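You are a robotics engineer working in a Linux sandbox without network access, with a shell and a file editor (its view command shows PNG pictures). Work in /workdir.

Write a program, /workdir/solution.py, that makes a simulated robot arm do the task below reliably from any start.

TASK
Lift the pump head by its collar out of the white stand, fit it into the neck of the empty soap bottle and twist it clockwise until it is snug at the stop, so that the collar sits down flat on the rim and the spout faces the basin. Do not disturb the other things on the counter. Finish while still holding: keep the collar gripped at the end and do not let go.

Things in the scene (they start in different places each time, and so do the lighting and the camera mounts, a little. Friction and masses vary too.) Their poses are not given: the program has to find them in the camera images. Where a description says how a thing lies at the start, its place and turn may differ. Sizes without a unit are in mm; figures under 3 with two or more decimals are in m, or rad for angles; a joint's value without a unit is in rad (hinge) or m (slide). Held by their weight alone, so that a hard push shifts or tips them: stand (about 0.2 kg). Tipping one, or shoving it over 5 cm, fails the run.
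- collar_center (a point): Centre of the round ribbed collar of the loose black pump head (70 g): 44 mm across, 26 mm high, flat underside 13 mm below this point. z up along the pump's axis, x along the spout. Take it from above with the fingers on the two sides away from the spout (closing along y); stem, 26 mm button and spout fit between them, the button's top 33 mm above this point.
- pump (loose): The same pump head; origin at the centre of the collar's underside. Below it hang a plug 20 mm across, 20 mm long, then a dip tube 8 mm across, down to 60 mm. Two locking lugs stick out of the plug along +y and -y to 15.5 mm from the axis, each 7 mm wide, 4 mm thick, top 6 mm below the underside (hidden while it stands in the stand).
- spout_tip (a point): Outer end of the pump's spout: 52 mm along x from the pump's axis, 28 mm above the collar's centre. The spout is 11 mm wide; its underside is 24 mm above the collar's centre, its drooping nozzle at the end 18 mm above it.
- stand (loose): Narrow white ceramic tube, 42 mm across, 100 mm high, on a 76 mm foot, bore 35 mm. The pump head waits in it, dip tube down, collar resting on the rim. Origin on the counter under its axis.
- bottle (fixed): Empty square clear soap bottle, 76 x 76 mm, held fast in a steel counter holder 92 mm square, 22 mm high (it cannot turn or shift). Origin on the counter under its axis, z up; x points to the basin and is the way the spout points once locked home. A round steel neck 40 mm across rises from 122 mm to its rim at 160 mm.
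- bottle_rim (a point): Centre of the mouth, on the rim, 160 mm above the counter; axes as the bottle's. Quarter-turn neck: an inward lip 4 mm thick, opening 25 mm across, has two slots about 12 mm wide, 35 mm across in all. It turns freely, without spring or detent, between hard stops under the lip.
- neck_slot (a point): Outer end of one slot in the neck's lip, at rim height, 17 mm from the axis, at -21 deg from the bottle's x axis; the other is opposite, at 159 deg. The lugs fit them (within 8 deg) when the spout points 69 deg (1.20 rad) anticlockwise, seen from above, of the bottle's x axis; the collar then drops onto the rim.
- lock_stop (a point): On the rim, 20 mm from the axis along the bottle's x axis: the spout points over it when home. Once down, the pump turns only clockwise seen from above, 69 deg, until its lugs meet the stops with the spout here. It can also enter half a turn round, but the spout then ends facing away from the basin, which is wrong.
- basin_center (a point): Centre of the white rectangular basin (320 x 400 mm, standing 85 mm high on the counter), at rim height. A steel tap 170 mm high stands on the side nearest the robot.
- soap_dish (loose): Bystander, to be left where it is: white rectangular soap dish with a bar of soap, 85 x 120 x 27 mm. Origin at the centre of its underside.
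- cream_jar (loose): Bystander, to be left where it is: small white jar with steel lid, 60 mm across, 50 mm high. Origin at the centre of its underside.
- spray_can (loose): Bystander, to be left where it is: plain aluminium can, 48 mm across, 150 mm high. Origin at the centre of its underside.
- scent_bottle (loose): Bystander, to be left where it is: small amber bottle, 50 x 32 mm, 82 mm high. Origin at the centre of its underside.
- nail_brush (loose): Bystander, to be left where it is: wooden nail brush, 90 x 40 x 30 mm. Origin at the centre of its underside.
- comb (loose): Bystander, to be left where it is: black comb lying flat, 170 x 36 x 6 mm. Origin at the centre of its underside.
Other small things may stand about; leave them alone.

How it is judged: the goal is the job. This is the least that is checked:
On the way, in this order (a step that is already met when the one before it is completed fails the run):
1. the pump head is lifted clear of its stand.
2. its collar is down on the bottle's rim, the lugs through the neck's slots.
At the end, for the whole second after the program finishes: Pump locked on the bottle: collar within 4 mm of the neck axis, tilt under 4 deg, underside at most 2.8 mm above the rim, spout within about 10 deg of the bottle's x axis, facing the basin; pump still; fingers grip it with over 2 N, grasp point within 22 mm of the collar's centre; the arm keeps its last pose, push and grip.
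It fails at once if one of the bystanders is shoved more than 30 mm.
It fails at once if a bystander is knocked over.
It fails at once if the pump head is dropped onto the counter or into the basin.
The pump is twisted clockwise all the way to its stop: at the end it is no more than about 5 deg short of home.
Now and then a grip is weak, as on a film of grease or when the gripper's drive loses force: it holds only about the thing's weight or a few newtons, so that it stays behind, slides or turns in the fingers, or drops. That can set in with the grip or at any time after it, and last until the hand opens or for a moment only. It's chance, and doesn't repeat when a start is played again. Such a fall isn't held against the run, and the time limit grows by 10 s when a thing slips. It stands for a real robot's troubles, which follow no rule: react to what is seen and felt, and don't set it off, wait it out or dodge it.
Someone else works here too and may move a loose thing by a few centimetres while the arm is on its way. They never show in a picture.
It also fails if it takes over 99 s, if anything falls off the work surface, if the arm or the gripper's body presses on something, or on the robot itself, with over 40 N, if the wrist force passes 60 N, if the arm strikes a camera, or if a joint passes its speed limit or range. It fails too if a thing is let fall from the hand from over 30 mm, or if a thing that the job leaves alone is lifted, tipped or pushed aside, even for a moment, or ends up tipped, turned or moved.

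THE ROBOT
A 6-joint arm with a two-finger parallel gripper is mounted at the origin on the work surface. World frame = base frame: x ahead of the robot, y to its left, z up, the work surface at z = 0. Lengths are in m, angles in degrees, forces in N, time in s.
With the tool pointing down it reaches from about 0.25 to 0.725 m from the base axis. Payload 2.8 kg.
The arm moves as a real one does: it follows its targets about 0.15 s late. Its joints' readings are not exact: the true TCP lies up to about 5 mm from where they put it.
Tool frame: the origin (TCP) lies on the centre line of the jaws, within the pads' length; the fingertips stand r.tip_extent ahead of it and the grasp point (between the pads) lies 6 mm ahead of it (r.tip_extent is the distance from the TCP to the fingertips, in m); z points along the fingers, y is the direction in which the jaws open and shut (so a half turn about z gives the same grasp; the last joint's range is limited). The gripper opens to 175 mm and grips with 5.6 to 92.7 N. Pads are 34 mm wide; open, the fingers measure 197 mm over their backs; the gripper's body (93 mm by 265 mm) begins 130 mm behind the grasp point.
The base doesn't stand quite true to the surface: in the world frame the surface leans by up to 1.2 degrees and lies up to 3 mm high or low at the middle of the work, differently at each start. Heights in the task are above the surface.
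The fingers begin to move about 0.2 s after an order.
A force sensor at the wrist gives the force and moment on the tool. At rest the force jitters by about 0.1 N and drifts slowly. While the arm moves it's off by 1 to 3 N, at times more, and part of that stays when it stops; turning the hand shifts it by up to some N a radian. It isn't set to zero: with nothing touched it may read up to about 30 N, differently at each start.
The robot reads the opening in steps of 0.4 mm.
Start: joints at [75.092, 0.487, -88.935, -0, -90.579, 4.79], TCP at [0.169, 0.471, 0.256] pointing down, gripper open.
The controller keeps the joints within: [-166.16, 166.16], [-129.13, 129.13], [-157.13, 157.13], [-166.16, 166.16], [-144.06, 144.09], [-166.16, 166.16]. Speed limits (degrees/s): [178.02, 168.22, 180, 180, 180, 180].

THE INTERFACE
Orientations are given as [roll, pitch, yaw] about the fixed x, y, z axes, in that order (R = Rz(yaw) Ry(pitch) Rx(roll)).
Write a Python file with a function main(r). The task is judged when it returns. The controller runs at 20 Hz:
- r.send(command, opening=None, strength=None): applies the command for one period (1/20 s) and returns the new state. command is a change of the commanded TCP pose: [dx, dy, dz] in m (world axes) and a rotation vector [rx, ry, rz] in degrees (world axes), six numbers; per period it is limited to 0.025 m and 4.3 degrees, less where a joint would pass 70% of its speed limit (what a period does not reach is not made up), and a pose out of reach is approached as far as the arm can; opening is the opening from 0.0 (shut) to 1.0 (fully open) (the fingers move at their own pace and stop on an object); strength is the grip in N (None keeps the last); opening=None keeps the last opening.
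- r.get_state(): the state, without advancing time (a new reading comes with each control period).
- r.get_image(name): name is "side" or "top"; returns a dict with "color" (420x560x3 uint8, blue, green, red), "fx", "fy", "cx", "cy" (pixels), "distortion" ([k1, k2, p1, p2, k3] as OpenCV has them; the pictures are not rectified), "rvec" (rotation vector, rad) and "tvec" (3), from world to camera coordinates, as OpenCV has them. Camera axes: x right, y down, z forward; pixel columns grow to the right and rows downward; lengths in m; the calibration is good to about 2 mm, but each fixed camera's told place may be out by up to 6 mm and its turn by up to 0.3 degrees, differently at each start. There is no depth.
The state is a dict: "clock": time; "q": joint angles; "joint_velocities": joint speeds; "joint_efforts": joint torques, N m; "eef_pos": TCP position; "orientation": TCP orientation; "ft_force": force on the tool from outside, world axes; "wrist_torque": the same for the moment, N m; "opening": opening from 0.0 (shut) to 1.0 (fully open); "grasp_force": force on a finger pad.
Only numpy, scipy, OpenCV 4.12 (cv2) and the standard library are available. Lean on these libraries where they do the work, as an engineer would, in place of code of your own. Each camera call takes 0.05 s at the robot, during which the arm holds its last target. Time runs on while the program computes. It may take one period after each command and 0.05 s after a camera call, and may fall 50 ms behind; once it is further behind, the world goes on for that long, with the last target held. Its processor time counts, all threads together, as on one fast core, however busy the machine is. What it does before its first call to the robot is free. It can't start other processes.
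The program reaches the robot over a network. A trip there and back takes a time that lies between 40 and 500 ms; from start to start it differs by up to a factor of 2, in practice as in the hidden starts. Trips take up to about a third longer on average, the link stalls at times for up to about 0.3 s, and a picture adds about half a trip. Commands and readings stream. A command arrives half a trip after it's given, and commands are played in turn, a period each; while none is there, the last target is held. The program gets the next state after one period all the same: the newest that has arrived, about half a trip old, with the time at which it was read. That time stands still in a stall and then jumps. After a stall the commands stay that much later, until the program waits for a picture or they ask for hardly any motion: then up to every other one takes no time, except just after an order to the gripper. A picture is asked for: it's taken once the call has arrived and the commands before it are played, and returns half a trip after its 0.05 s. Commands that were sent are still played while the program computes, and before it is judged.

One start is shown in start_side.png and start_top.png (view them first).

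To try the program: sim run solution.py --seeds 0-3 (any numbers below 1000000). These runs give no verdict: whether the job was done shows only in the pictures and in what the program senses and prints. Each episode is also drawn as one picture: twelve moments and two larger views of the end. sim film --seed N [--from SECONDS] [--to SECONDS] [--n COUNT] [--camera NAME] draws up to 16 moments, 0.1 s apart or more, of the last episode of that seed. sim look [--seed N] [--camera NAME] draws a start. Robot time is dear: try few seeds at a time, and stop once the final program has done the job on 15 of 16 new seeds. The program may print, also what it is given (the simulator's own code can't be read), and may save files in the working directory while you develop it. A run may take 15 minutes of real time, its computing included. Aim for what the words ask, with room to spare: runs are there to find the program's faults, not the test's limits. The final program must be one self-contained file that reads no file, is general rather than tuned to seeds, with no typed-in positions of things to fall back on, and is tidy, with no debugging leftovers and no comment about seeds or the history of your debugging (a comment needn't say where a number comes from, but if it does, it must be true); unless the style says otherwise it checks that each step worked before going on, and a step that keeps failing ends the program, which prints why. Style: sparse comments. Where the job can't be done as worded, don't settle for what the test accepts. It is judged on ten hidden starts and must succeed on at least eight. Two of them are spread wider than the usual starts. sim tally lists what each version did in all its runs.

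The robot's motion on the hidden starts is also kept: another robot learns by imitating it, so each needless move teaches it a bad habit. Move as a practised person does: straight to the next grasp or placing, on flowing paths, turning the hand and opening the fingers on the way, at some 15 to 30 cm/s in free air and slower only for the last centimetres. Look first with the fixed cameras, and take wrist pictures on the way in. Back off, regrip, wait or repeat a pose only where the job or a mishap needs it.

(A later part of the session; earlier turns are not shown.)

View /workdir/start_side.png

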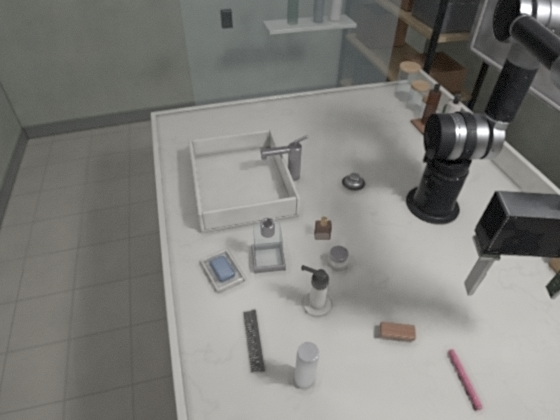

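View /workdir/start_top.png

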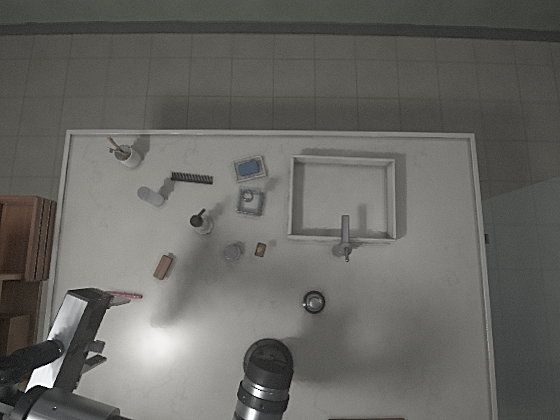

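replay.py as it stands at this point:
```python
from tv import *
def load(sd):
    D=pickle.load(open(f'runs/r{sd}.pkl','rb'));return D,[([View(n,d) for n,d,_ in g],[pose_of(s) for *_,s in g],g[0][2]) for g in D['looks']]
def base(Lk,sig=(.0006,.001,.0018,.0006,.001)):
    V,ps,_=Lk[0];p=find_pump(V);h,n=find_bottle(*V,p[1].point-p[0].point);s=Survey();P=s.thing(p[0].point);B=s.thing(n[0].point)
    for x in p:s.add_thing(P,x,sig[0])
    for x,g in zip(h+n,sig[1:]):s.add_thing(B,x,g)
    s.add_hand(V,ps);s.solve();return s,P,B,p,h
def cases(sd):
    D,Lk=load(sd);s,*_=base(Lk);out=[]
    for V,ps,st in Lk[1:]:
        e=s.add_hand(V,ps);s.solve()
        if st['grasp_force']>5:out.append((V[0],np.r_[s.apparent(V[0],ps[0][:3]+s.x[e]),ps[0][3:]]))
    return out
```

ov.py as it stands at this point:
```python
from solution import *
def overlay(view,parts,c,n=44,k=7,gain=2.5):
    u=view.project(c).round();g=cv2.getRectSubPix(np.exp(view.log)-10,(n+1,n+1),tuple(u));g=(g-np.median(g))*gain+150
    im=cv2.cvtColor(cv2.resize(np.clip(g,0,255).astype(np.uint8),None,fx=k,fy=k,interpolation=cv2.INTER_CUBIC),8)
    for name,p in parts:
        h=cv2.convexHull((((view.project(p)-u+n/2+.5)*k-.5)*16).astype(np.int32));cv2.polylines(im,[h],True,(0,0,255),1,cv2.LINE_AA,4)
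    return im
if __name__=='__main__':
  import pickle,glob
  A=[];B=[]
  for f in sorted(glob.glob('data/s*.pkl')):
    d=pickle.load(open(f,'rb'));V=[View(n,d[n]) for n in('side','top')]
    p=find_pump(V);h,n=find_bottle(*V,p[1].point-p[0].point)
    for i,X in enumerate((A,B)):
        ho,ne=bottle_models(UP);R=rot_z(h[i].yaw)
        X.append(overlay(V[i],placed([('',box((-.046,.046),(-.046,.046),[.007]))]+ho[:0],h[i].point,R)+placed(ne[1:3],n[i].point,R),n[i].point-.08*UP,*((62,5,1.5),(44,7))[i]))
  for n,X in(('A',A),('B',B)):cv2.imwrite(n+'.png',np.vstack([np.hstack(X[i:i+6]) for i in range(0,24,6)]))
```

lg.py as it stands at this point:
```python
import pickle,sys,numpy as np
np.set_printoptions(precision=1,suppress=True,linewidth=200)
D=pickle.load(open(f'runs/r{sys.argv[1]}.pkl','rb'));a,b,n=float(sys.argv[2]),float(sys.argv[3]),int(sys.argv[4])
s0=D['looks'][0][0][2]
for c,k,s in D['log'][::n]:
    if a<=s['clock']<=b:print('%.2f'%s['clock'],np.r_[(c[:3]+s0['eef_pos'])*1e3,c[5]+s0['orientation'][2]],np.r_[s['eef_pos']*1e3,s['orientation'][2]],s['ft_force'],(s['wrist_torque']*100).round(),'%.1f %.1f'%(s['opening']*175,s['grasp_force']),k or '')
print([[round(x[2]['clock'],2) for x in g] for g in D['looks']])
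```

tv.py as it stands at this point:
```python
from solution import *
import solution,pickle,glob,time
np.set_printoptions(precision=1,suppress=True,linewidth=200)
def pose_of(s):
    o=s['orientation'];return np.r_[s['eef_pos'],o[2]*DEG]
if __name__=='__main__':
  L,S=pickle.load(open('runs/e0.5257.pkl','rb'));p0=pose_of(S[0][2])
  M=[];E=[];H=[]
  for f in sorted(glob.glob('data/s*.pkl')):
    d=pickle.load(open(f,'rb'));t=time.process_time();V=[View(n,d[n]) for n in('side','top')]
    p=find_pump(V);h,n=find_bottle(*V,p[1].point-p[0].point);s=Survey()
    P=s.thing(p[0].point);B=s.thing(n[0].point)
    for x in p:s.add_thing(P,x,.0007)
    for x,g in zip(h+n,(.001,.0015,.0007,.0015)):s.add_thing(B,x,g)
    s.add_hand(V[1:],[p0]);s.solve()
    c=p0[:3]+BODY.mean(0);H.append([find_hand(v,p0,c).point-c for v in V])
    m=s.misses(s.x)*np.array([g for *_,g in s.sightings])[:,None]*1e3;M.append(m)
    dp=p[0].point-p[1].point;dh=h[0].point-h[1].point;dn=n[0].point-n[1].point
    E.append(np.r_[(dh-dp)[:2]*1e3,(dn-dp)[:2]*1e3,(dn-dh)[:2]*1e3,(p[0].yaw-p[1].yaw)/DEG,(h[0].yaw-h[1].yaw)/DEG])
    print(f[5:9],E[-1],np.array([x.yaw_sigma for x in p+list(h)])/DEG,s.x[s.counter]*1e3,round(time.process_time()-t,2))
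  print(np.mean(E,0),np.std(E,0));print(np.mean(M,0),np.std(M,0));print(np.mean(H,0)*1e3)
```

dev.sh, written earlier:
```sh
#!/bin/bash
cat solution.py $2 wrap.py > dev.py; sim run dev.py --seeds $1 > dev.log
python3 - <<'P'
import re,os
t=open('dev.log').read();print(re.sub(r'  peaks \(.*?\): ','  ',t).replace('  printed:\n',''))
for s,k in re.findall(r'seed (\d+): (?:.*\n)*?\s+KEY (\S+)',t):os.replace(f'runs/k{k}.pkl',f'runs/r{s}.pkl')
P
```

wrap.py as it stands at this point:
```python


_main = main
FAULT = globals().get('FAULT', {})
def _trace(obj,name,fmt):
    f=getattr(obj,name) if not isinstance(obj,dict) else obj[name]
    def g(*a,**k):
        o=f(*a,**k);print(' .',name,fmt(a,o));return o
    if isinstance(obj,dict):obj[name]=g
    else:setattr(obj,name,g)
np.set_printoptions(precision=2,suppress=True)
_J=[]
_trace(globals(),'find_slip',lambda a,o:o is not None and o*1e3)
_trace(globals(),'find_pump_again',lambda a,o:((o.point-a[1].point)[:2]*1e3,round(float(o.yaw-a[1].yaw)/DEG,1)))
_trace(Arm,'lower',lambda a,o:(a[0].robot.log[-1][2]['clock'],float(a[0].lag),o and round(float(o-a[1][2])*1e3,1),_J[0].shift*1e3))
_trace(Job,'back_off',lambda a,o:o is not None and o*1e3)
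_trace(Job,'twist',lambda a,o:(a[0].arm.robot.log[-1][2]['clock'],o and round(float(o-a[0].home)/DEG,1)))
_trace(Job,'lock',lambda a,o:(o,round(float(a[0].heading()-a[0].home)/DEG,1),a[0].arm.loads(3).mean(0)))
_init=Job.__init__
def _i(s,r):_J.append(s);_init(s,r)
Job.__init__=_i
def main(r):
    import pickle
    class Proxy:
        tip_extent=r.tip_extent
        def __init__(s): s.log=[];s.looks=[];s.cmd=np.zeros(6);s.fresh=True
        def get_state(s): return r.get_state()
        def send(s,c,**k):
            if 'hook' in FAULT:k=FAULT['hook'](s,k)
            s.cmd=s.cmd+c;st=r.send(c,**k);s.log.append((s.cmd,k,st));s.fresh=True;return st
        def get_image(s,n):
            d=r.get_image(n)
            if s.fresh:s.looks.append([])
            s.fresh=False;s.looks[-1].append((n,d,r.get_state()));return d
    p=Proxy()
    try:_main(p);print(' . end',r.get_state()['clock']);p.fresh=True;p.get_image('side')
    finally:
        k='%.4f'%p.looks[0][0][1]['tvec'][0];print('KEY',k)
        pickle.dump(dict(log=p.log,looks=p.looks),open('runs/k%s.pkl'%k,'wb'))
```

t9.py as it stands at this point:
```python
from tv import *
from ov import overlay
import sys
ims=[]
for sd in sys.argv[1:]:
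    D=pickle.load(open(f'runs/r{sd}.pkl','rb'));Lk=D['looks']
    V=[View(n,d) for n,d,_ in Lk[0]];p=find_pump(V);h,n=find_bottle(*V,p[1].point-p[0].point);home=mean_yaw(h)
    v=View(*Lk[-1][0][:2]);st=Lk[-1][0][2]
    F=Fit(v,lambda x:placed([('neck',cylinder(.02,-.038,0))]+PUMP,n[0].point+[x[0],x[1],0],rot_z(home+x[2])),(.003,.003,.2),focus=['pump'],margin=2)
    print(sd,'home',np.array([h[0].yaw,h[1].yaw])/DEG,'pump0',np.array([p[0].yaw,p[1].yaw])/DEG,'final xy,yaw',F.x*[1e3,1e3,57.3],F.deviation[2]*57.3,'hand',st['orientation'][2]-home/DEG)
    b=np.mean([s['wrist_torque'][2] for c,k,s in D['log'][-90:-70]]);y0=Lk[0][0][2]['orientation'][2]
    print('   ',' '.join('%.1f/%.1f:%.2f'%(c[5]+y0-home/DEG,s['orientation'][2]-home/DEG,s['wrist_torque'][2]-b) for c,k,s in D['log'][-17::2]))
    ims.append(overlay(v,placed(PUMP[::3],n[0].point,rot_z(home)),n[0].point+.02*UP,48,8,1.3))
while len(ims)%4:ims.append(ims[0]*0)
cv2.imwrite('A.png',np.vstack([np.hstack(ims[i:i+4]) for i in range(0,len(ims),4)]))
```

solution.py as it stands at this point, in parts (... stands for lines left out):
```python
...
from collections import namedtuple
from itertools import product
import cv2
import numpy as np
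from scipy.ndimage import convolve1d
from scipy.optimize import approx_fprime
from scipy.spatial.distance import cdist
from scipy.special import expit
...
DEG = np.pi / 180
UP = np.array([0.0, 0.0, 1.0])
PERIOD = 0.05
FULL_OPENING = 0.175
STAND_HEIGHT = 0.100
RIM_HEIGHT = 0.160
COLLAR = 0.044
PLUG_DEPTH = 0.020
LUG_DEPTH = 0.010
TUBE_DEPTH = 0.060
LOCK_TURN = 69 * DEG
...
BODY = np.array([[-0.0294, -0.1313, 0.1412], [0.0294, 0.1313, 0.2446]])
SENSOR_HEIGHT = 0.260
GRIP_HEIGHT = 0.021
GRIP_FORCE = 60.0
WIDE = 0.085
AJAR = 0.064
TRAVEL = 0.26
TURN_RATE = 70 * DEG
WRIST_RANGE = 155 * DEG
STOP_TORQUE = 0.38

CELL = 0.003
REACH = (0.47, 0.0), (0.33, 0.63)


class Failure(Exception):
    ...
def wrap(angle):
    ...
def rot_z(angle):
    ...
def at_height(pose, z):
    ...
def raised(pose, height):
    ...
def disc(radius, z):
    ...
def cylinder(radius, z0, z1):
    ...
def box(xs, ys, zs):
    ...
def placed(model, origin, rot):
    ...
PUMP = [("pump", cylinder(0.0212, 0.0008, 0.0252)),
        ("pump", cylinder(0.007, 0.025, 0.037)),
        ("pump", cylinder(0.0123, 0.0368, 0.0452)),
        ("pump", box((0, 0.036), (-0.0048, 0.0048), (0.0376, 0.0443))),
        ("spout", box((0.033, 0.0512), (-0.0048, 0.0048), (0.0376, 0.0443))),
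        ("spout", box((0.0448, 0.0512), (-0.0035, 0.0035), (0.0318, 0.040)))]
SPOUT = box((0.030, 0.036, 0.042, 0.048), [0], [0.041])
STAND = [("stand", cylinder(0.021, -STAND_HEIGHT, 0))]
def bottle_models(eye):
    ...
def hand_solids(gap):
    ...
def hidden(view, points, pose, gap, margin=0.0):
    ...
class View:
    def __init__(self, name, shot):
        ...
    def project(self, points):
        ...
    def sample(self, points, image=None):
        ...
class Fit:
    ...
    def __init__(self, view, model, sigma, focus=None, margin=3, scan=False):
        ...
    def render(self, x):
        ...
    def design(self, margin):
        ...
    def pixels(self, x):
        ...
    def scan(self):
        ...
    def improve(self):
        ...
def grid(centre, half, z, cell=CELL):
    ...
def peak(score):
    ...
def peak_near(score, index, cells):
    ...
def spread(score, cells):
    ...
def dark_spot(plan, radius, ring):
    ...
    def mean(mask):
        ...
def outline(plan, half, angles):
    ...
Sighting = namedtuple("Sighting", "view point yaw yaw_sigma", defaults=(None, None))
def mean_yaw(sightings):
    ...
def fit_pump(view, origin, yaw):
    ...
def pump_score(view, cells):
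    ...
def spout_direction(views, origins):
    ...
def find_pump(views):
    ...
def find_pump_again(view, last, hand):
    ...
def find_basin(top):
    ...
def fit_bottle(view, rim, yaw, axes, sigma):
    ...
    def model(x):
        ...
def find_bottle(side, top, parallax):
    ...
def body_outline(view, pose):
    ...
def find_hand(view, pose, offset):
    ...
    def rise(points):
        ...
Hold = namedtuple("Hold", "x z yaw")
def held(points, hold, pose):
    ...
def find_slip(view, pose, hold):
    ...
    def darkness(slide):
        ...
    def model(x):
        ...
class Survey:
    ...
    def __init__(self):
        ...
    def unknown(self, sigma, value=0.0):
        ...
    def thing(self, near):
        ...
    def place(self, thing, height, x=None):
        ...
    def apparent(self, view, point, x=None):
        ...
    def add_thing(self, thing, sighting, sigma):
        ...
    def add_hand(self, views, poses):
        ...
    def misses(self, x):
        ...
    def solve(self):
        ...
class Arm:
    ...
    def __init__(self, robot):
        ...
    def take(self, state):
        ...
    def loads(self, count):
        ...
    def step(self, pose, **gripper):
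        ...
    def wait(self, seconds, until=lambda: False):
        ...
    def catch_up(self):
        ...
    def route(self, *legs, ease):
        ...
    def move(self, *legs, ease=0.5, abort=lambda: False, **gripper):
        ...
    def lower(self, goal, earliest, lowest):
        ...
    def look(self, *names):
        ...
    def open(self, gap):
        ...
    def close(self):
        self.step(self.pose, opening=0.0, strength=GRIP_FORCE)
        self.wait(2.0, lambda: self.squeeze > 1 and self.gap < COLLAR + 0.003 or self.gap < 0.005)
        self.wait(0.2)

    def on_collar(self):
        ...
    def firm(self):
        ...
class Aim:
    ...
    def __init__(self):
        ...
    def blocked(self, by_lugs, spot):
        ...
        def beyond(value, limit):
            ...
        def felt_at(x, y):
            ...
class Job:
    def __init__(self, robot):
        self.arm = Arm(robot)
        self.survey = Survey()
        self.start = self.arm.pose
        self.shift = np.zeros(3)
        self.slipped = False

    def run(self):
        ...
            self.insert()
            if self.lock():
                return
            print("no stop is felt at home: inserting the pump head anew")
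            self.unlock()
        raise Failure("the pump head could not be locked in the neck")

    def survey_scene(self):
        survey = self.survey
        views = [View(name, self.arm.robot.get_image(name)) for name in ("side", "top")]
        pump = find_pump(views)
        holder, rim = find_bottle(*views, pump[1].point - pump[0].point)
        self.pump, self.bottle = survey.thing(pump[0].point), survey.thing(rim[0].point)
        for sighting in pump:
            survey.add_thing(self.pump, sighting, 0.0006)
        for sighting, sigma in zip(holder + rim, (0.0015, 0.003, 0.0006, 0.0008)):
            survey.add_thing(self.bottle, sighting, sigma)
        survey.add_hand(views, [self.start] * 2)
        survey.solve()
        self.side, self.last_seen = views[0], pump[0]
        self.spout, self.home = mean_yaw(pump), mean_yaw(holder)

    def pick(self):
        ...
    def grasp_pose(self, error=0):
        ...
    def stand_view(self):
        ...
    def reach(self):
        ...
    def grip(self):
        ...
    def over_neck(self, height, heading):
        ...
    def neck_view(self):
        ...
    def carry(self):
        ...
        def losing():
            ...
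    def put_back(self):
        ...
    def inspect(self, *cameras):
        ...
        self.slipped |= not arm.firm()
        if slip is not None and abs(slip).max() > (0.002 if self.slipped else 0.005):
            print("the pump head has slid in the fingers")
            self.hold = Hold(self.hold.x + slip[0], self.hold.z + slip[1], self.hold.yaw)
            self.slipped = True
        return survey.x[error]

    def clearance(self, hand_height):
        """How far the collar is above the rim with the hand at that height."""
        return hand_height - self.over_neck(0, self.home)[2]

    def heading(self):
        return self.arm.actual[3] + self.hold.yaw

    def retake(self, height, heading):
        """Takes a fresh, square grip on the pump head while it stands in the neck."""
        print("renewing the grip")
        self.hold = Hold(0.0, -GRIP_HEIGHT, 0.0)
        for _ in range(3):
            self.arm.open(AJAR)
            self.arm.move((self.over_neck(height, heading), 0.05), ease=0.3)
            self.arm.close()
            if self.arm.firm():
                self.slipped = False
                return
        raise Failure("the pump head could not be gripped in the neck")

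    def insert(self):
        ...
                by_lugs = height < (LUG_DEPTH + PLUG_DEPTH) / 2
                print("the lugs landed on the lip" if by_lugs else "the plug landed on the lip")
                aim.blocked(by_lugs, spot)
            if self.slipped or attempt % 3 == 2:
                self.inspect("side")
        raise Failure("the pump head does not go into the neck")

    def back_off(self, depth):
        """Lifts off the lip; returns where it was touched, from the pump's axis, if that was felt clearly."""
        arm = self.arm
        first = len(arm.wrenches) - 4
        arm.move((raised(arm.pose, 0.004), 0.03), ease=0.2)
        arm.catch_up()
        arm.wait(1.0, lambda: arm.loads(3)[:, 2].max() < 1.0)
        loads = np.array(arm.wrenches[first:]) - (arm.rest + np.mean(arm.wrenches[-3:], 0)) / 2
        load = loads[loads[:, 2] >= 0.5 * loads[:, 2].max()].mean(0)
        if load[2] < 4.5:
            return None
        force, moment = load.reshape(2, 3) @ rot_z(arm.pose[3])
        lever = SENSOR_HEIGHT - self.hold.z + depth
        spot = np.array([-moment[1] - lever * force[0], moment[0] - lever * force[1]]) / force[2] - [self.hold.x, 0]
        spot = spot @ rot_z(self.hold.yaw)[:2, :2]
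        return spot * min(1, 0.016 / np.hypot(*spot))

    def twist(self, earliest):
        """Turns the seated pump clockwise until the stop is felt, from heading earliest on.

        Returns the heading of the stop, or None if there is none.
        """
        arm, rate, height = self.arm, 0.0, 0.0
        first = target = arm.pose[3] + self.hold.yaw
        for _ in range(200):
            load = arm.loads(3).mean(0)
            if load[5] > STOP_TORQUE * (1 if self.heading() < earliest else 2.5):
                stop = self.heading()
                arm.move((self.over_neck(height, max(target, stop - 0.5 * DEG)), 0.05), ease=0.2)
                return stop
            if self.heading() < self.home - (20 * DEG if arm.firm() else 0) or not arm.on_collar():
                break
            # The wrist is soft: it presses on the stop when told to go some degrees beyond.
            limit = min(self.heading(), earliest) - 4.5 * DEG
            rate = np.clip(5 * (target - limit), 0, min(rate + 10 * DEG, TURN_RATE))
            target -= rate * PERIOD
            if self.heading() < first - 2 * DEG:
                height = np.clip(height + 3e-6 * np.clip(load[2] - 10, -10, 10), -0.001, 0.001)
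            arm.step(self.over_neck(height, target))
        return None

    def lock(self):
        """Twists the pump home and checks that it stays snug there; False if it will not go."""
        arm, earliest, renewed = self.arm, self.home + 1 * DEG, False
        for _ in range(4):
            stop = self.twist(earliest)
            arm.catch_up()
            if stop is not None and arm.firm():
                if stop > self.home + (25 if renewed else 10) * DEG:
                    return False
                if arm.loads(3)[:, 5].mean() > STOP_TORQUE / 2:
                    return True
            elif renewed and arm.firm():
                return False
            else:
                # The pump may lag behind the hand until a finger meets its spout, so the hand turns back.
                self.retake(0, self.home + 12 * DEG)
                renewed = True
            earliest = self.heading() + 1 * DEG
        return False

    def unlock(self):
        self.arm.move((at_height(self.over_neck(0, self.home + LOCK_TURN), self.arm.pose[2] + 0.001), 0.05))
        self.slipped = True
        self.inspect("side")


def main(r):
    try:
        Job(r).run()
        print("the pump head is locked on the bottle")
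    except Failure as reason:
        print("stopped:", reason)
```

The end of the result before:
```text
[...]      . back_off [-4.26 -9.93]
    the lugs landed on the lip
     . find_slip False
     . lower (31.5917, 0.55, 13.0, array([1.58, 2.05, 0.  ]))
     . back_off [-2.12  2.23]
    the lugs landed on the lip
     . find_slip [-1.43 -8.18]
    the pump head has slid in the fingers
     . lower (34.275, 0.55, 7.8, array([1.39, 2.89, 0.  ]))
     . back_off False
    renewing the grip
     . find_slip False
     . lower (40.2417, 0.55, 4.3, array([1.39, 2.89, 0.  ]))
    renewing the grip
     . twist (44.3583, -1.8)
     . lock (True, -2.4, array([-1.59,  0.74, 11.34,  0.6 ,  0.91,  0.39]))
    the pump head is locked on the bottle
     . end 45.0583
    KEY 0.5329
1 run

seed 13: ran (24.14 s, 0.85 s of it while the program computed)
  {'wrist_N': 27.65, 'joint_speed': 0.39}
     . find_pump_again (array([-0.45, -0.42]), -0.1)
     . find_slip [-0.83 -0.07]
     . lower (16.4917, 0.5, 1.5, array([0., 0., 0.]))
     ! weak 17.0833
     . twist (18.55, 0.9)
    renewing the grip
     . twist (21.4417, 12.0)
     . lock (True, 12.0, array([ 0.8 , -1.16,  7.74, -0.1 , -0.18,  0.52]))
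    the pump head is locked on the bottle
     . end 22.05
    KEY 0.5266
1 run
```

```bash
cd /workdir; cat > t14.py <<'E'
from replay import *
from ov import overlay
ims=[]
for sd in (10,13):
  for v,ap in cases(sd):
    parts=[('',box(*x.T)@rot_z(ap[3]).T+ap[:3]) for x in hand_solids(COLLAR)[:2]]+[('',held(c,Hold(0,-.021,0),ap)) for n,c in PUMP[::4]]
    ims.append(overlay(v,parts,ap[:3],48,8,1.2))
while len(ims)%4:ims.append(ims[0]*0)
cv2.imwrite('A.png',np.vstack([np.hstack(ims[i:i+4]) for i in range(0,len(ims),4)]))
E
python3 t14.py; python3 lg.py 13 16.5 23 3 | cut -c1-140
```

View /workdir/A.png

```text
16.53 [484.6  98.3 183.2 -36.6] [484.9  98.5 183.1 -36.1] [-4.5 19.7 23.4] [-17. 128. -47.] 43.1 60.0 
16.69 [484.6  98.3 183.2 -41.1] [484.9  98.5 183.1 -36.1] [-6.4 20.5 31.7] [ -2. 190. -47.] 43.1 59.9 
16.83 [484.6  98.3 183.2 -50.1] [484.9  98.5 183.1 -36.1] [-6.6 20.5 32.7] [ -1. 195. -51.] 43.1 59.9 
17.00 [484.5  98.2 183.2 -60.6] [485.1  98.5 183.1 -36.4] [-1.6 20.2 23. ] [ -0.  54. -41.] 43.1 60.0 
17.12 [484.5  98.2 183.2 -71.1] [485.1  98.3 183.1 -38.8] [-0.7 19.2 20.6] [-16.  18. -39.] 43.1 60.0 {'strength': 5.6}
17.30 [484.4  98.2 183.2 -81.6] [485.2  98.2 183.1 -46.8] [-0.3 19.  20.6] [-30.  19. -33.] 43.1 59.9 
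17.43 [484.3  98.2 183.3 -92.1] [485.2  98.1 183.1 -55.5] [-0.5 18.1 21.3] [-33.  23. -24.] 43.1 59.9 
17.61 [ 484.3   98.2  183.3 -101.3] [485.1  98.1 182.9 -67.6] [-0.4 20.   4.8] [ 16.   5. -21.] 43.8 5.6 
17.75 [ 484.3   98.2  183.2 -105.5] [485.1  98.1 183.  -77.5] [-1.  18.7  4.6] [ 16.   5. -10.] 43.8 5.6 
17.91 [ 484.3   98.2  183.1 -107.3] [485.1  98.2 182.9 -87.9] [-1.6 19.3  4.9] [17.  1.  1.] 43.8 5.6 
18.05 [ 484.3   98.2  183.  -108. ] [485.1  98.1 183.  -96.8] [-0.8 19.   5.2] [18. -2.  8.] 43.8 5.6 
18.19 [ 484.3   98.2  182.9 -108.4] [ 485.1   98.2  183.  -102.8] [-0.4 19.   4.5] [17. -4. 14.] 43.8 5.6 
18.35 [ 484.3   98.2  182.9 -107.2] [ 485.1   98.2  183.  -106.1] [ 0.5 21.9  5.2] [ 71. -42.  22.] 43.8 5.6 
18.50 [ 484.3   98.2  182.9 -104.7] [ 485.1   98.2  183.  -107.3] [ 0.8 21.3  5.5] [ 76. -47.  30.] 43.8 5.6 
18.62 [ 484.3   98.2  182.9 -104.7] [ 485.1   98.2  183.  -107.8] [ 0.9 21.3  5.8] [ 72. -51.  35.] 43.8 5.6 
18.80 [ 484.3   98.2  182.9 -104.7] [ 485.1   98.2  183.  -108.2] [ 1.1 20.2  5.8] [ 43. -59.  38.] 43.8 5.6 
18.95 [ 484.3   98.2  182.9 -104.7] [ 484.8   98.4  182.9 -106.9] [ 0.3 20.   5.3] [ 37. -34.  23.] 43.8 5.6 
19.10 [ 484.3   98.2  182.9 -104.7] [ 484.6   98.4  183.  -105.2] [ 0.9 19.4  4.3] [ 20. -50.  17.] 43.8 5.6 
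19.25 [ 484.3   98.2  182.9 -104.7] [ 484.5   98.4  183.3 -104.8] [ 0.8 19.4  4.1] [ 18. -57.  17.] 43.8 5.6 
19.36 [ 484.3   98.2  182.9 -104.7] [ 484.5   98.4  183.4 -104.7] [ 1.1 19.4  4.1] [ 16. -61.  17.] 43.8 5.6 
19.55 [ 484.3   98.2  182.9 -104.7] [ 484.5   98.5  183.4 -104.7] [ 1.3 19.1  4. ] [  4. -70.  19.] 43.8 5.6 
19.69 [ 484.3   98.2  182.9 -104.7] [ 484.5   98.5  183.5 -104.7] [ 0.5 19.2  5.8] [ 17. -20.  18.] 44.2 0.0 
19.85 [ 484.3   98.2  182.9 -104.6] [ 483.7   98.5  183.5 -104.7] [-0.7 19.3  5.7] [17. -5. 16.] 62.6 0.0 
19.98 [ 484.3   98.3  182.8 -100.6] [ 483.7   98.5  183.5 -104.7] [-0.8 19.4  5.5] [17. -4. 17.] 64.1 0.0 
20.13 [484.4  98.5 182.5 -94.2] [ 483.7   98.5  183.5 -104.7] [-0.7 19.3  5.5] [16. -6. 17.] 64.1 0.0 
20.28 [484.4  98.5 182.5 -93.1] [ 483.7   98.5  183.5 -104.6] [-0.8 19.3  5.6] [16. -5. 15.] 64.1 0.0 
20.43 [484.4  98.5 182.5 -93.1] [ 483.7   98.5  183.5 -103.1] [-0.6 18.8  5.2] [15. -5. 15.] 64.1 0.0 
20.60 [484.4  98.5 182.5 -93.1] [483.7  98.5 183.5 -97.1] [-0.7 19.3  5.2] [16. -3. 10.] 64.1 0.0 
20.75 [484.4  98.5 182.5 -93.1] [483.7  98.5 183.5 -93.9] [-0.7 19.   5.4] [17. -2.  6.] 64.1 0.0 
20.88 [484.4  98.5 182.5 -93.1] [483.7  98.5 183.5 -93.3] [-0.8 19.4  5.4] [15. -1.  6.] 64.1 0.0 
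21.05 [484.4  98.5 182.5 -93.1] [484.4  98.7 183.6 -93.1] [-0.4 18.6 11.3] [-19. -14.   8.] 43.1 60.0 
21.21 [484.4  98.5 182.5 -93.1] [484.4  98.7 183.6 -93.1] [-0.2 18.7 12.4] [-5. -8.  7.] 43.1 60.0 
21.35 [484.4  98.5 182.5 -93.1] [484.5  98.7 183.6 -93.1] [-0.2 18.7 12.4] [-2. -8.  6.] 43.1 60.0 
21.48 [484.4  98.5 182.5 -93.1] [484.5  98.7 183.6 -93.1] [-0.2 18.7 12.4] [-3. -8.  5.] 43.1 60.0 
21.51 [484.4  98.5 182.5 -93.1] [484.5  98.7 183.6 -93.1] [-0.2 18.7 12.4] [-2. -8.  5.] 43.1 60.0 
21.80 [484.4  98.5 182.5 -93.1] [484.5  98.7 183.6 -93.1] [-0.3 18.8 12.4] [-3. -9.  5.] 43.1 60.0 
21.95 [484.4  98.5 182.5 -93.1] [484.5  98.7 183.6 -93.1] [-0.3 18.7 12.4] [-3. -9.  7.] 43.1 60.0 
[[0.39, 0.99], [4.65, 5.2], [10.88, 11.51], [22.65]]
```

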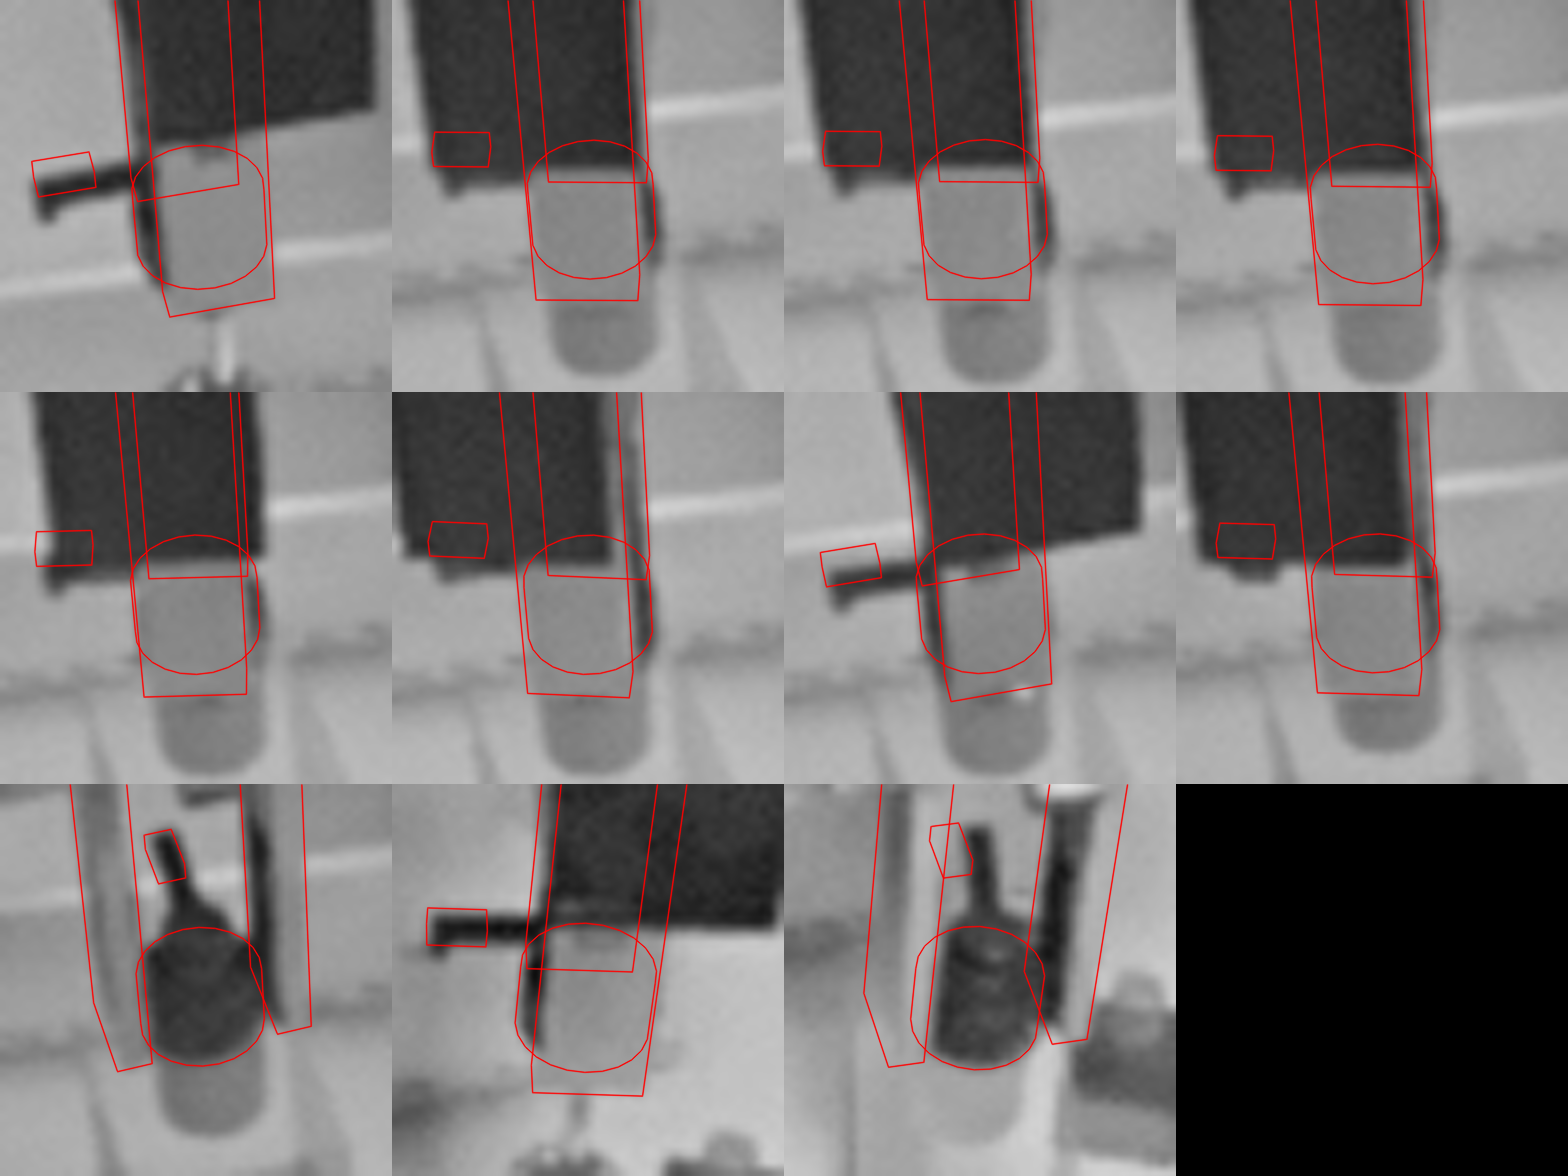

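```bash
cd /workdir; python3 - <<'E'
s=open('solution.py').read()
def rep(a,b):
    global s
    assert a in s,a
    s=s.replace(a,b)
def cut(a,b,new):
    global s
    i=s.index(a);j=s.index(b,i) if b else len(s);s=s[:i]+new+s[j:]
rep("STOP_TORQUE = 0.38","STOP_TORQUE = 0.3")
rep('''        self.wait(2.0, lambda: self.squeeze > 1 and self.gap < COLLAR + 0.003 or self.gap < 0.005)
''','''        self.wait(2.0, lambda: self.squeeze > 1 and self.gap < COLLAR + 0.003 or self.gap < 0.005)
        self.rest = np.median(self.wrenches[-6:-1], 0)
''')
cut("        self.shift = np.zeros(3)","    def survey_scene",'''        self.aim = Aim()
        self.shift = np.zeros(3)
        self.slipped = False
        self.drift = 0.0

    def run(self):
        self.survey_scene()
        self.pick()
        error = self.inspect("side", "top")
        self.rim = self.survey.place(self.bottle, RIM_HEIGHT) - error
        for _ in range(3):
            if self.lock(seated=self.insert()):
                return
            print("the lugs are not under the lip: inserting the pump head anew")
            self.withdraw()
        raise Failure("the pump head does not go into the neck")

''')
cut("    def clearance(self","    def heading(self)","")
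cut("    def retake(self","    def back_off",'''    def retake(self, heading):
        """Takes a fresh, square grip on the pump head while it stands in the neck."""
        print("renewing the grip")
        self.hold = Hold(0.0, -GRIP_HEIGHT, 0.0)
        for _ in range(3):
            self.arm.open(AJAR)
            self.arm.move((self.over_neck(0, heading), 0.08), ease=0.3)
            self.arm.close()
            if self.arm.firm():
                self.slipped = False
                return
        raise Failure("the pump head could not be gripped in the neck")

    def insert(self):
        """Lowers the plug and the lugs through the neck; True if the collar is felt to seat.

        After a slip the hand's height says little. The grip is then renewed, and the twist will tell.
        """
        arm = self.arm
        for _ in range(5):
            heading = self.home + LOCK_TURN + self.aim.best[2]
            self.shift = rot_z(heading) @ [*self.aim.best[:2], 0]
            seat = self.over_neck(0, heading)
            if not arm.on_collar():
                if arm.gap > 0.01:
                    arm.lower(seat, arm.pose[2], seat[2] + PLUG_DEPTH)
                break
            touch = arm.lower(seat, seat[2] + PLUG_DEPTH + (0.004 if self.slipped else 0.002), seat[2] - 0.006)
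            if touch is None or not arm.firm():
                break
            height = touch - seat[2]
            if height < LUG_DEPTH / 2:
                if self.slipped:
                    break
                self.rim[2] += height
                return True
            spot = self.back_off(height)
            if spot is None:
                break
            by_lugs = height < (LUG_DEPTH + PLUG_DEPTH) / 2
            print("the lugs landed on the lip" if by_lugs else "the plug landed on the lip")
            self.aim.blocked(by_lugs, spot)
        self.retake(arm.pose[3] + self.hold.yaw)
        return False

''')
cut("    def twist(self","def main",'''    def twist(self, earliest):
        """Turns the pump clockwise to its stop, which may come from heading earliest on.

        The sensor's zero moves as the hand turns, so the stop is felt against the trend of the
        free part of the turn. Returns the heading at the stop (None if there is none) and
        a function for the torque above that trend.
        """
        arm, rate, height = self.arm, 0.0, 0.0
        first = target = arm.pose[3] + self.hold.yaw
        free, drag = [], 0.0

        def torque():
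            return arm.loads(3)[:, 5].mean() - drag - self.drift * (self.heading() - first)

        for _ in range(200):
            heading = self.heading()
            if torque() > STOP_TORQUE * (1 if heading < earliest else 3):
                arm.move((self.over_neck(height, max(target, heading - 0.5 * DEG)), 0.05), ease=0.2)
                return heading, torque
            if heading < self.home - (20 * DEG if arm.firm() else 0) or not arm.on_collar():
                break
            if earliest + 8 * DEG < heading < first - 8 * DEG and arm.firm():
                free.append((heading - first, arm.loads(1)[0, 5]))
                if np.ptp(free, 0)[0] > 20 * DEG:
                    self.drift, drag = np.polyfit(*np.transpose(free), 1)
            # The wrist is soft: it presses on the stop when told to go some degrees beyond.
            limit = min(heading, earliest) - 4.5 * DEG
            rate = np.clip(5 * (target - limit), 0, min(rate + 10 * DEG, TURN_RATE))
            target -= rate * PERIOD
            if heading < first - 2 * DEG:
                height = np.clip(height + 3e-6 * np.clip(arm.loads(1)[0, 2] - 10, -10, 10), -0.001, 0.001)
            arm.step(self.over_neck(height, target))
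        return None, torque

    def lock(self, seated):
        """Twists the pump home and checks that it stays snug; False if the lugs are not under the lip."""
        arm = self.arm
        earliest, slack = self.home + 1 * DEG, 10 * DEG
        for _ in range(4):
            stop, torque = self.twist(earliest)
            arm.catch_up()
            if arm.firm() and stop is not None:
                if stop > self.home + slack:
                    return False
                if torque() > STOP_TORQUE / 2:
                    return True
                arm.rest[5] = arm.wrenches[-1][5] - torque()
            elif arm.firm() and not seated:
                return False
            else:
                # A pump that slips lags until a finger meets its spout, so the hand turns back.
                self.retake(self.home + 12 * DEG)
                slack = 25 * DEG
            earliest = self.heading() + 1 * DEG
        raise Failure("the pump head does not stay snug at its stop")

    def withdraw(self):
        arm = self.arm
        entry = at_height(self.over_neck(0, self.home + LOCK_TURN), arm.pose[2] + 0.001)
        arm.move((entry, 0.05), (raised(entry, PLUG_DEPTH), 0.03), (self.neck_view(), 0.12))
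        self.slipped = True
        self.inspect("side")


''')
open('solution.py','w').write(s)
s=open('wrap.py').read()
s=s.replace("o and round(float(o-a[0].home)/DEG,1))","o[0] and round(float(o[0]-a[0].home)/DEG,1),'drift %.2f'%a[0].drift,_T.append(o[1]))").replace("_J=[]","_J=[];_T=[]").replace("a[0].arm.loads(3).mean(0)))","'torque %.2f'%_T[-1](),a[0].arm.loads(3).mean(0)))")
open('wrap.py','w').write(s)
E
(cat fbase.py; echo "FAULT={'hook':weak_when(lambda j:hasattr(j,'hold') and j.arm.pose[2]>.25 and j.arm.pose[1]<j.rim[1]+.001 and len(j.arm.robot.looks)<3 and np.linalg.norm(j.arm.pose-j.arm.actual)<.05,opening=.3)}") > f4.py
./dev.sh 10-10 f2.py | grep -v drawn; ./dev.sh 13-13 f3.py | grep -v drawn;  ./dev.sh 18-21 | grep -v drawn
```

```text
seed 10: ran (25.63 s, 0.74 s of it while the program computed)
  {'wrist_N': 23.93, 'joint_speed': 0.39}
     . find_pump_again (array([-0.14,  0.36]), -0.2)
     ! weak 8.8417
     . find_slip [-0.02  0.03]
     . lower (17.225, 0.55, -0.5, array([0., 0., 0.]))
    renewing the grip
     . twist (21.2917, -0.6, 'drift 0.12', None)
     . twist (22.875, -2.1, 'drift 0.12', None)
     . lock (True, -2.7, 'torque 0.27', array([ 0.94, 12.96, 17.13,  4.02,  0.08,  0.26]))
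    the pump head is locked on the bottle
     . end 23.525
    KEY 0.5329
1 run

seed 13: ran (26.85 s, 0.78 s of it while the program computed)
  {'wrist_N': 30.65, 'joint_speed': 0.39}
     . find_pump_again (array([-0.46, -0.44]), -0.1)
     . find_slip [-0.94  0.01]
     . lower (16.3833, 0.5, 1.5, array([0., 0., 0.]))
     ! weak 16.9917
     . twist (18.4417, -0.2, 'drift 0.00', None)
    renewing the grip
     . twist (22.55, 7.9, 'drift 0.00', None)
     . twist (24.1917, 3.5, 'drift 0.00', None)
     . lock (True, 2.8, 'torque 0.21', array([-4.02, -6.82,  9.21, -1.84,  1.28,  0.21]))
    the pump head is locked on the bottle
     . end 24.7917
    KEY 0.5266
1 run

seed 18: ran (23.14 s, 0.89 s of it while the program computed)
  {'wrist_N': 24.26, 'joint_speed': 0.39}
     . find_pump_again (array([0.22, 0.98]), -0.1)
     . find_slip [-2.66 -0.98]
     . lower (18.0833, 0.6000000000000001, 1.8, array([0., 0., 0.]))
     . twist (20.225, -0.9, 'drift 0.30', None)
     . lock (True, -1.5, 'torque 0.38', array([ 0.13, -8.45, 15.68, -2.18, -0.27,  0.07]))
    the pump head is locked on the bottle
     . end 20.9417
    KEY 0.5391
seed 19: ran (27.42 s, 0.79 s of it while the program computed)
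  {'wrist_N': 27.52, 'joint_speed': 0.39}
     . find_pump_again (array([0.12, 0.2 ]), -0.1)
    no sure hold on the pump head: taking it again
     . find_slip [-2.22 -1.31]
     . lower (21.7083, 0.75, 0.3, array([0., 0., 0.]))
     . twist (24.1417, -1.8, 'drift 0.09', None)
     . lock (True, -2.5, 'torque 0.31', array([ -2.68, -10.09,  18.4 ,  -2.58,   0.39,   0.23]))
    the pump head is locked on the bottle
     . end 24.9833
    KEY 0.5056
seed 20: ran (24.11 s, 0.79 s of it while the program computed)
  {'wrist_N': 26.57, 'joint_speed': 0.39}
     . find_pump_again (array([0.01, 0.02]), -0.0)
     . find_slip [-1.08 -0.44]
     . lower (18.425, 0.6000000000000001, 1.3, array([0., 0., 0.]))
     . twist (21.2583, -4.3, 'drift 0.19', None)
     . lock (True, -5.0, 'torque 0.40', array([-2.13,  3.48,  7.43,  1.31,  0.51,  0.22]))
    the pump head is locked on the bottle
     . end 21.9417
    KEY 0.5099
seed 21: ran (24.48 s, 0.76 s of it while the program computed)
  {'wrist_N': 26.19, 'joint_speed': 0.39}
     . find_pump_again (array([-0.03, -0.03]), 0.1)
     . find_slip [-0.92 -1.77]
     . lower (19.0167, 0.65, -0.2, array([0., 0., 0.]))
     . twist (21.4667, -2.7, 'drift -0.13', None)
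     . lock (True, -3.3, 'torque 0.36', array([-6.05, -9.86,  2.61, -2.91,  1.83,  0.63]))
    the pump head is locked on the bottle
     . end 22.2
    KEY 0.5267
4 run
```

```bash
cd /workdir; cat > t9.py <<'E'
from tv import *
from ov import overlay
import sys
ims=[]
for sd in sys.argv[1:]:
    D=pickle.load(open(f'runs/r{sd}.pkl','rb'));Lk=D['looks']
    V=[View(n,d) for n,d,_ in Lk[0]];p=find_pump(V);h,n=find_bottle(*V,p[1].point-p[0].point);home=mean_yaw(h)
    v=View(*Lk[-1][0][:2]);st=Lk[-1][0][2]
    F=Fit(v,lambda x:placed([('neck',cylinder(.02,-.038,0))]+PUMP,n[0].point+[x[0],x[1],0],rot_z(home-.05+x[2])),(.001,.001,.1),focus=['pump','spout'],margin=2)
    print(sd,'home %.0f'%(home/DEG),'final xy,yaw',F.x*[1e3,1e3,57.3]-[0,0,2.9],'sd %.1f'%(F.deviation[2]*57.3),'hand %.1f'%(st['orientation'][2]-home/DEG),'grip %.0f'%st['grasp_force'])
    im=overlay(v,placed([PUMP[0],('',np.vstack([PUMP[3][1],PUMP[4][1]]))],n[0].point,rot_z(home)),n[0].point+.02*UP,48,8,1.3);cv2.putText(im,sd,(5,25),0,.8,(0,255,255),2);ims.append(im)
while len(ims)%4:ims.append(ims[0]*0)
cv2.imwrite('A.png',np.vstack([np.hstack(ims[i:i+4]) for i in range(0,len(ims),4)]))
E
python3 t9.py 10 13 18 19 20 21 11 12; python3 lg.py 13 17.5 25 4 | cut -c1-140
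```

View /workdir/A.png

```text
10 home -82 final xy,yaw [-0.6 -1.  -2.5] sd 0.8 hand -2.6 grip 60
13 home -105 final xy,yaw [-2.9 -1.2 -7.1] sd 1.0 hand 3.0 grip 60
18 home -92 final xy,yaw [ 0.4  0.  -2.9] sd 0.9 hand -1.5 grip 60
19 home -93 final xy,yaw [-0.3 -0.2 -5.2] sd 2.4 hand -2.4 grip 60
20 home -75 final xy,yaw [-0.3  0.4 -2.3] sd 2.6 hand -4.8 grip 60
21 home -104 final xy,yaw [ 0.1  1.  -4.1] sd 0.7 hand -3.2 grip 60
11 home -105 final xy,yaw [-0.3 -0.2 -4.1] sd 0.8 hand -5.3 grip 60
12 home -104 final xy,yaw [-0.1  0.4 -2.7] sd 1.2 hand -1.5 grip 60
17.60 [ 484.2   98.2  183.2 -104.5] [485.   98.1 183.  -74.6] [-0.8 19.8  4.2] [ 16.   5. -14.] 43.8 5.6 
17.79 [ 484.2   98.2  183.1 -107.3] [485.   98.1 183.  -88. ] [-0.9 18.9  4.5] [17.  1.  0.] 43.8 5.6 
17.98 [ 484.2   98.2  183.  -108.2] [485.   98.2 183.  -98.8] [-1.  19.6  5. ] [17. -3. 11.] 43.8 5.6 
18.18 [ 484.2   98.2  182.9 -108.5] [ 485.    98.2  183.  -105.3] [-0.3 19.9  4.8] [ 40. -16.  20.] 43.8 5.6 
18.39 [ 484.2   98.2  182.9 -106. ] [ 485.1   98.2  183.  -107.5] [ 0.4 21.1  5.5] [ 60. -43.  33.] 43.8 5.6 
18.59 [ 484.2   98.2  182.9 -105.8] [ 485.1   98.2  183.  -108.2] [-0.  20.7  5.6] [ 55. -35.  37.] 43.8 5.6 
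18.79 [ 484.2   98.2  182.9 -105.8] [ 485.    98.3  183.  -108. ] [ 1.  19.6  5.5] [ 28. -57.  30.] 43.8 5.6 
19.00 [ 484.2   98.2  182.9 -105.8] [ 484.5   98.4  183.1 -106.1] [ 0.7 19.4  3.9] [ 21. -50.  21.] 43.8 5.6 
19.19 [ 484.2   98.2  182.9 -105.8] [ 484.5   98.4  183.4 -105.8] [ 1.1 19.2  3.9] [  8. -62.  18.] 43.8 5.6 
19.36 [ 484.2   98.2  182.9 -105.8] [ 484.5   98.4  183.5 -105.8] [ 1.  18.8  3.9] [  1. -59.  19.] 43.8 5.6 
19.55 [ 484.2   98.2  182.9 -105.8] [ 484.5   98.4  183.5 -105.8] [ 1.5 18.9  3.7] [  0. -77.  19.] 43.8 5.6 
19.80 [ 484.2   98.2  182.8 -105.1] [ 483.6   98.5  183.4 -105.8] [-0.8 19.3  5.3] [16. -5. 18.] 63.3 0.0 
19.98 [484.3  98.4 182.6 -96.5] [ 483.6   98.5  183.4 -105.8] [-0.7 19.4  5.4] [15. -5. 17.] 64.1 0.0 
20.16 [484.3  98.5 182.5 -93.1] [ 483.6   98.5  183.4 -105.6] [-1.  19.3  5.6] [16. -5. 17.] 64.1 0.0 
20.39 [484.3  98.5 182.5 -93.1] [ 483.5   98.5  183.4 -100.8] [-0.8 19.   5.2] [16. -4. 13.] 64.1 0.0 
20.59 [484.3  98.5 182.5 -93.1] [483.5  98.5 183.4 -94.5] [-0.5 19.4  5.1] [15. -2.  8.] 64.1 0.0 
20.79 [484.3  98.5 182.5 -93.1] [483.6  98.5 183.4 -93.2] [-0.8 19.3  5.3] [17. -2.  7.] 60.0 0.0 
20.99 [484.3  98.5 182.5 -93.1] [484.4  98.6 183.5 -93.1] [ 0.  18.5 13.8] [ -8. -13.   6.] 43.1 60.0 
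21.20 [484.3  98.5 182.5 -94.6] [484.4  98.6 183.5 -93.1] [ 0.  18.5 13.7] [ -8. -13.   5.] 43.1 60.0 
21.38 [484.3  98.5 182.5 -96.7] [484.4  98.7 183.5 -93.1] [ 0.1 18.5 13.7] [ -6. -13.   5.] 43.1 60.0 
21.51 [484.3  98.5 182.5 -97.3] [484.4  98.7 183.5 -93.1] [ 0.1 18.5 13.7] [ -7. -13.   5.] 43.1 60.0 
21.79 [484.3  98.5 182.5 -97.5] [484.4  98.6 183.5 -95.4] [ 0.4 16.3 13.8] [-68. -24.  22.] 43.1 60.0 
21.97 [484.3  98.5 182.4 -99.6] [484.4  98.6 183.5 -96.4] [ 0.6 16.5 14. ] [-65. -29.  29.] 43.1 60.0 
22.19 [ 484.3   98.5  182.4 -100.7] [484.4  98.6 183.5 -97. ] [ 0.7 16.4 13.9] [-64. -23.  38.] 43.1 60.0 
22.39 [484.3  98.5 182.4 -99.9] [484.4  98.6 183.5 -97.3] [ 0.3 16.5 14.2] [-67. -21.  39.] 43.1 60.0 
22.59 [484.3  98.5 182.4 -97.7] [484.3  98.6 183.5 -98.7] [-3.5 15.2 16.4] [-97.  85.  21.] 43.1 60.0 
22.78 [484.3  98.5 182.4 -97.7] [ 483.9   98.4  183.5 -100. ] [-4.3 13.1 16.1] [-165.  117.   38.] 43.1 60.0 
23.00 [484.3  98.5 182.4 -97.7] [ 483.9   98.4  183.5 -100.5] [-4.2 13.2 16. ] [-165.  115.   23.] 43.1 60.0 
23.07 [484.3  98.5 182.5 -98.2] [483.9  98.4 183.5 -99.7] [-2.5 15.6 14.5] [-100.   64.   18.] 43.1 60.0 
23.40 [ 484.3   98.5  182.5 -101.5] [484.   98.5 183.5 -97.8] [ 0.8 18.4 12.7] [-14. -38.  13.] 43.1 60.0 
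23.57 [ 484.3   98.5  182.5 -102.7] [484.   98.5 183.5 -97.7] [ 0.8 18.4 12.8] [-13. -39.  13.] 43.1 60.0 
23.71 [ 484.3   98.5  182.5 -103.1] [484.   98.5 183.5 -98.7] [-0.6 15.4 13.6] [-92.   8.  42.] 43.1 60.0 
23.98 [ 484.3   98.5  182.5 -103.1] [ 483.8   98.3  183.5 -101.8] [-5.  12.  15.3] [-185.  127.   58.] 43.1 60.0 
24.19 [ 484.3   98.5  182.5 -102.1] [ 483.8   98.2  183.5 -102.6] [-5.2 11.7 15. ] [-192.  132.   66.] 43.1 60.0 
24.39 [ 484.3   98.5  182.5 -102.1] [ 483.7   98.2  183.5 -102.9] [-4.9 11.3 15.1] [-203.  131.   60.] 43.1 60.0 
24.57 [ 484.3   98.5  182.5 -102.1] [ 483.8   98.2  183.5 -103. ] [-5.3 11.5 15.2] [-197.  143.   56.] 43.1 60.0 
24.79 [ 484.3   98.5  182.5 -102.1] [ 483.8   98.2  183.5 -102.2] [-4.8 12.9 14.6] [-159.  124.   27.] 43.1 60.0 
[[0.39, 0.99], [4.61, 5.16], [10.78, 11.39], [25.37]]
```

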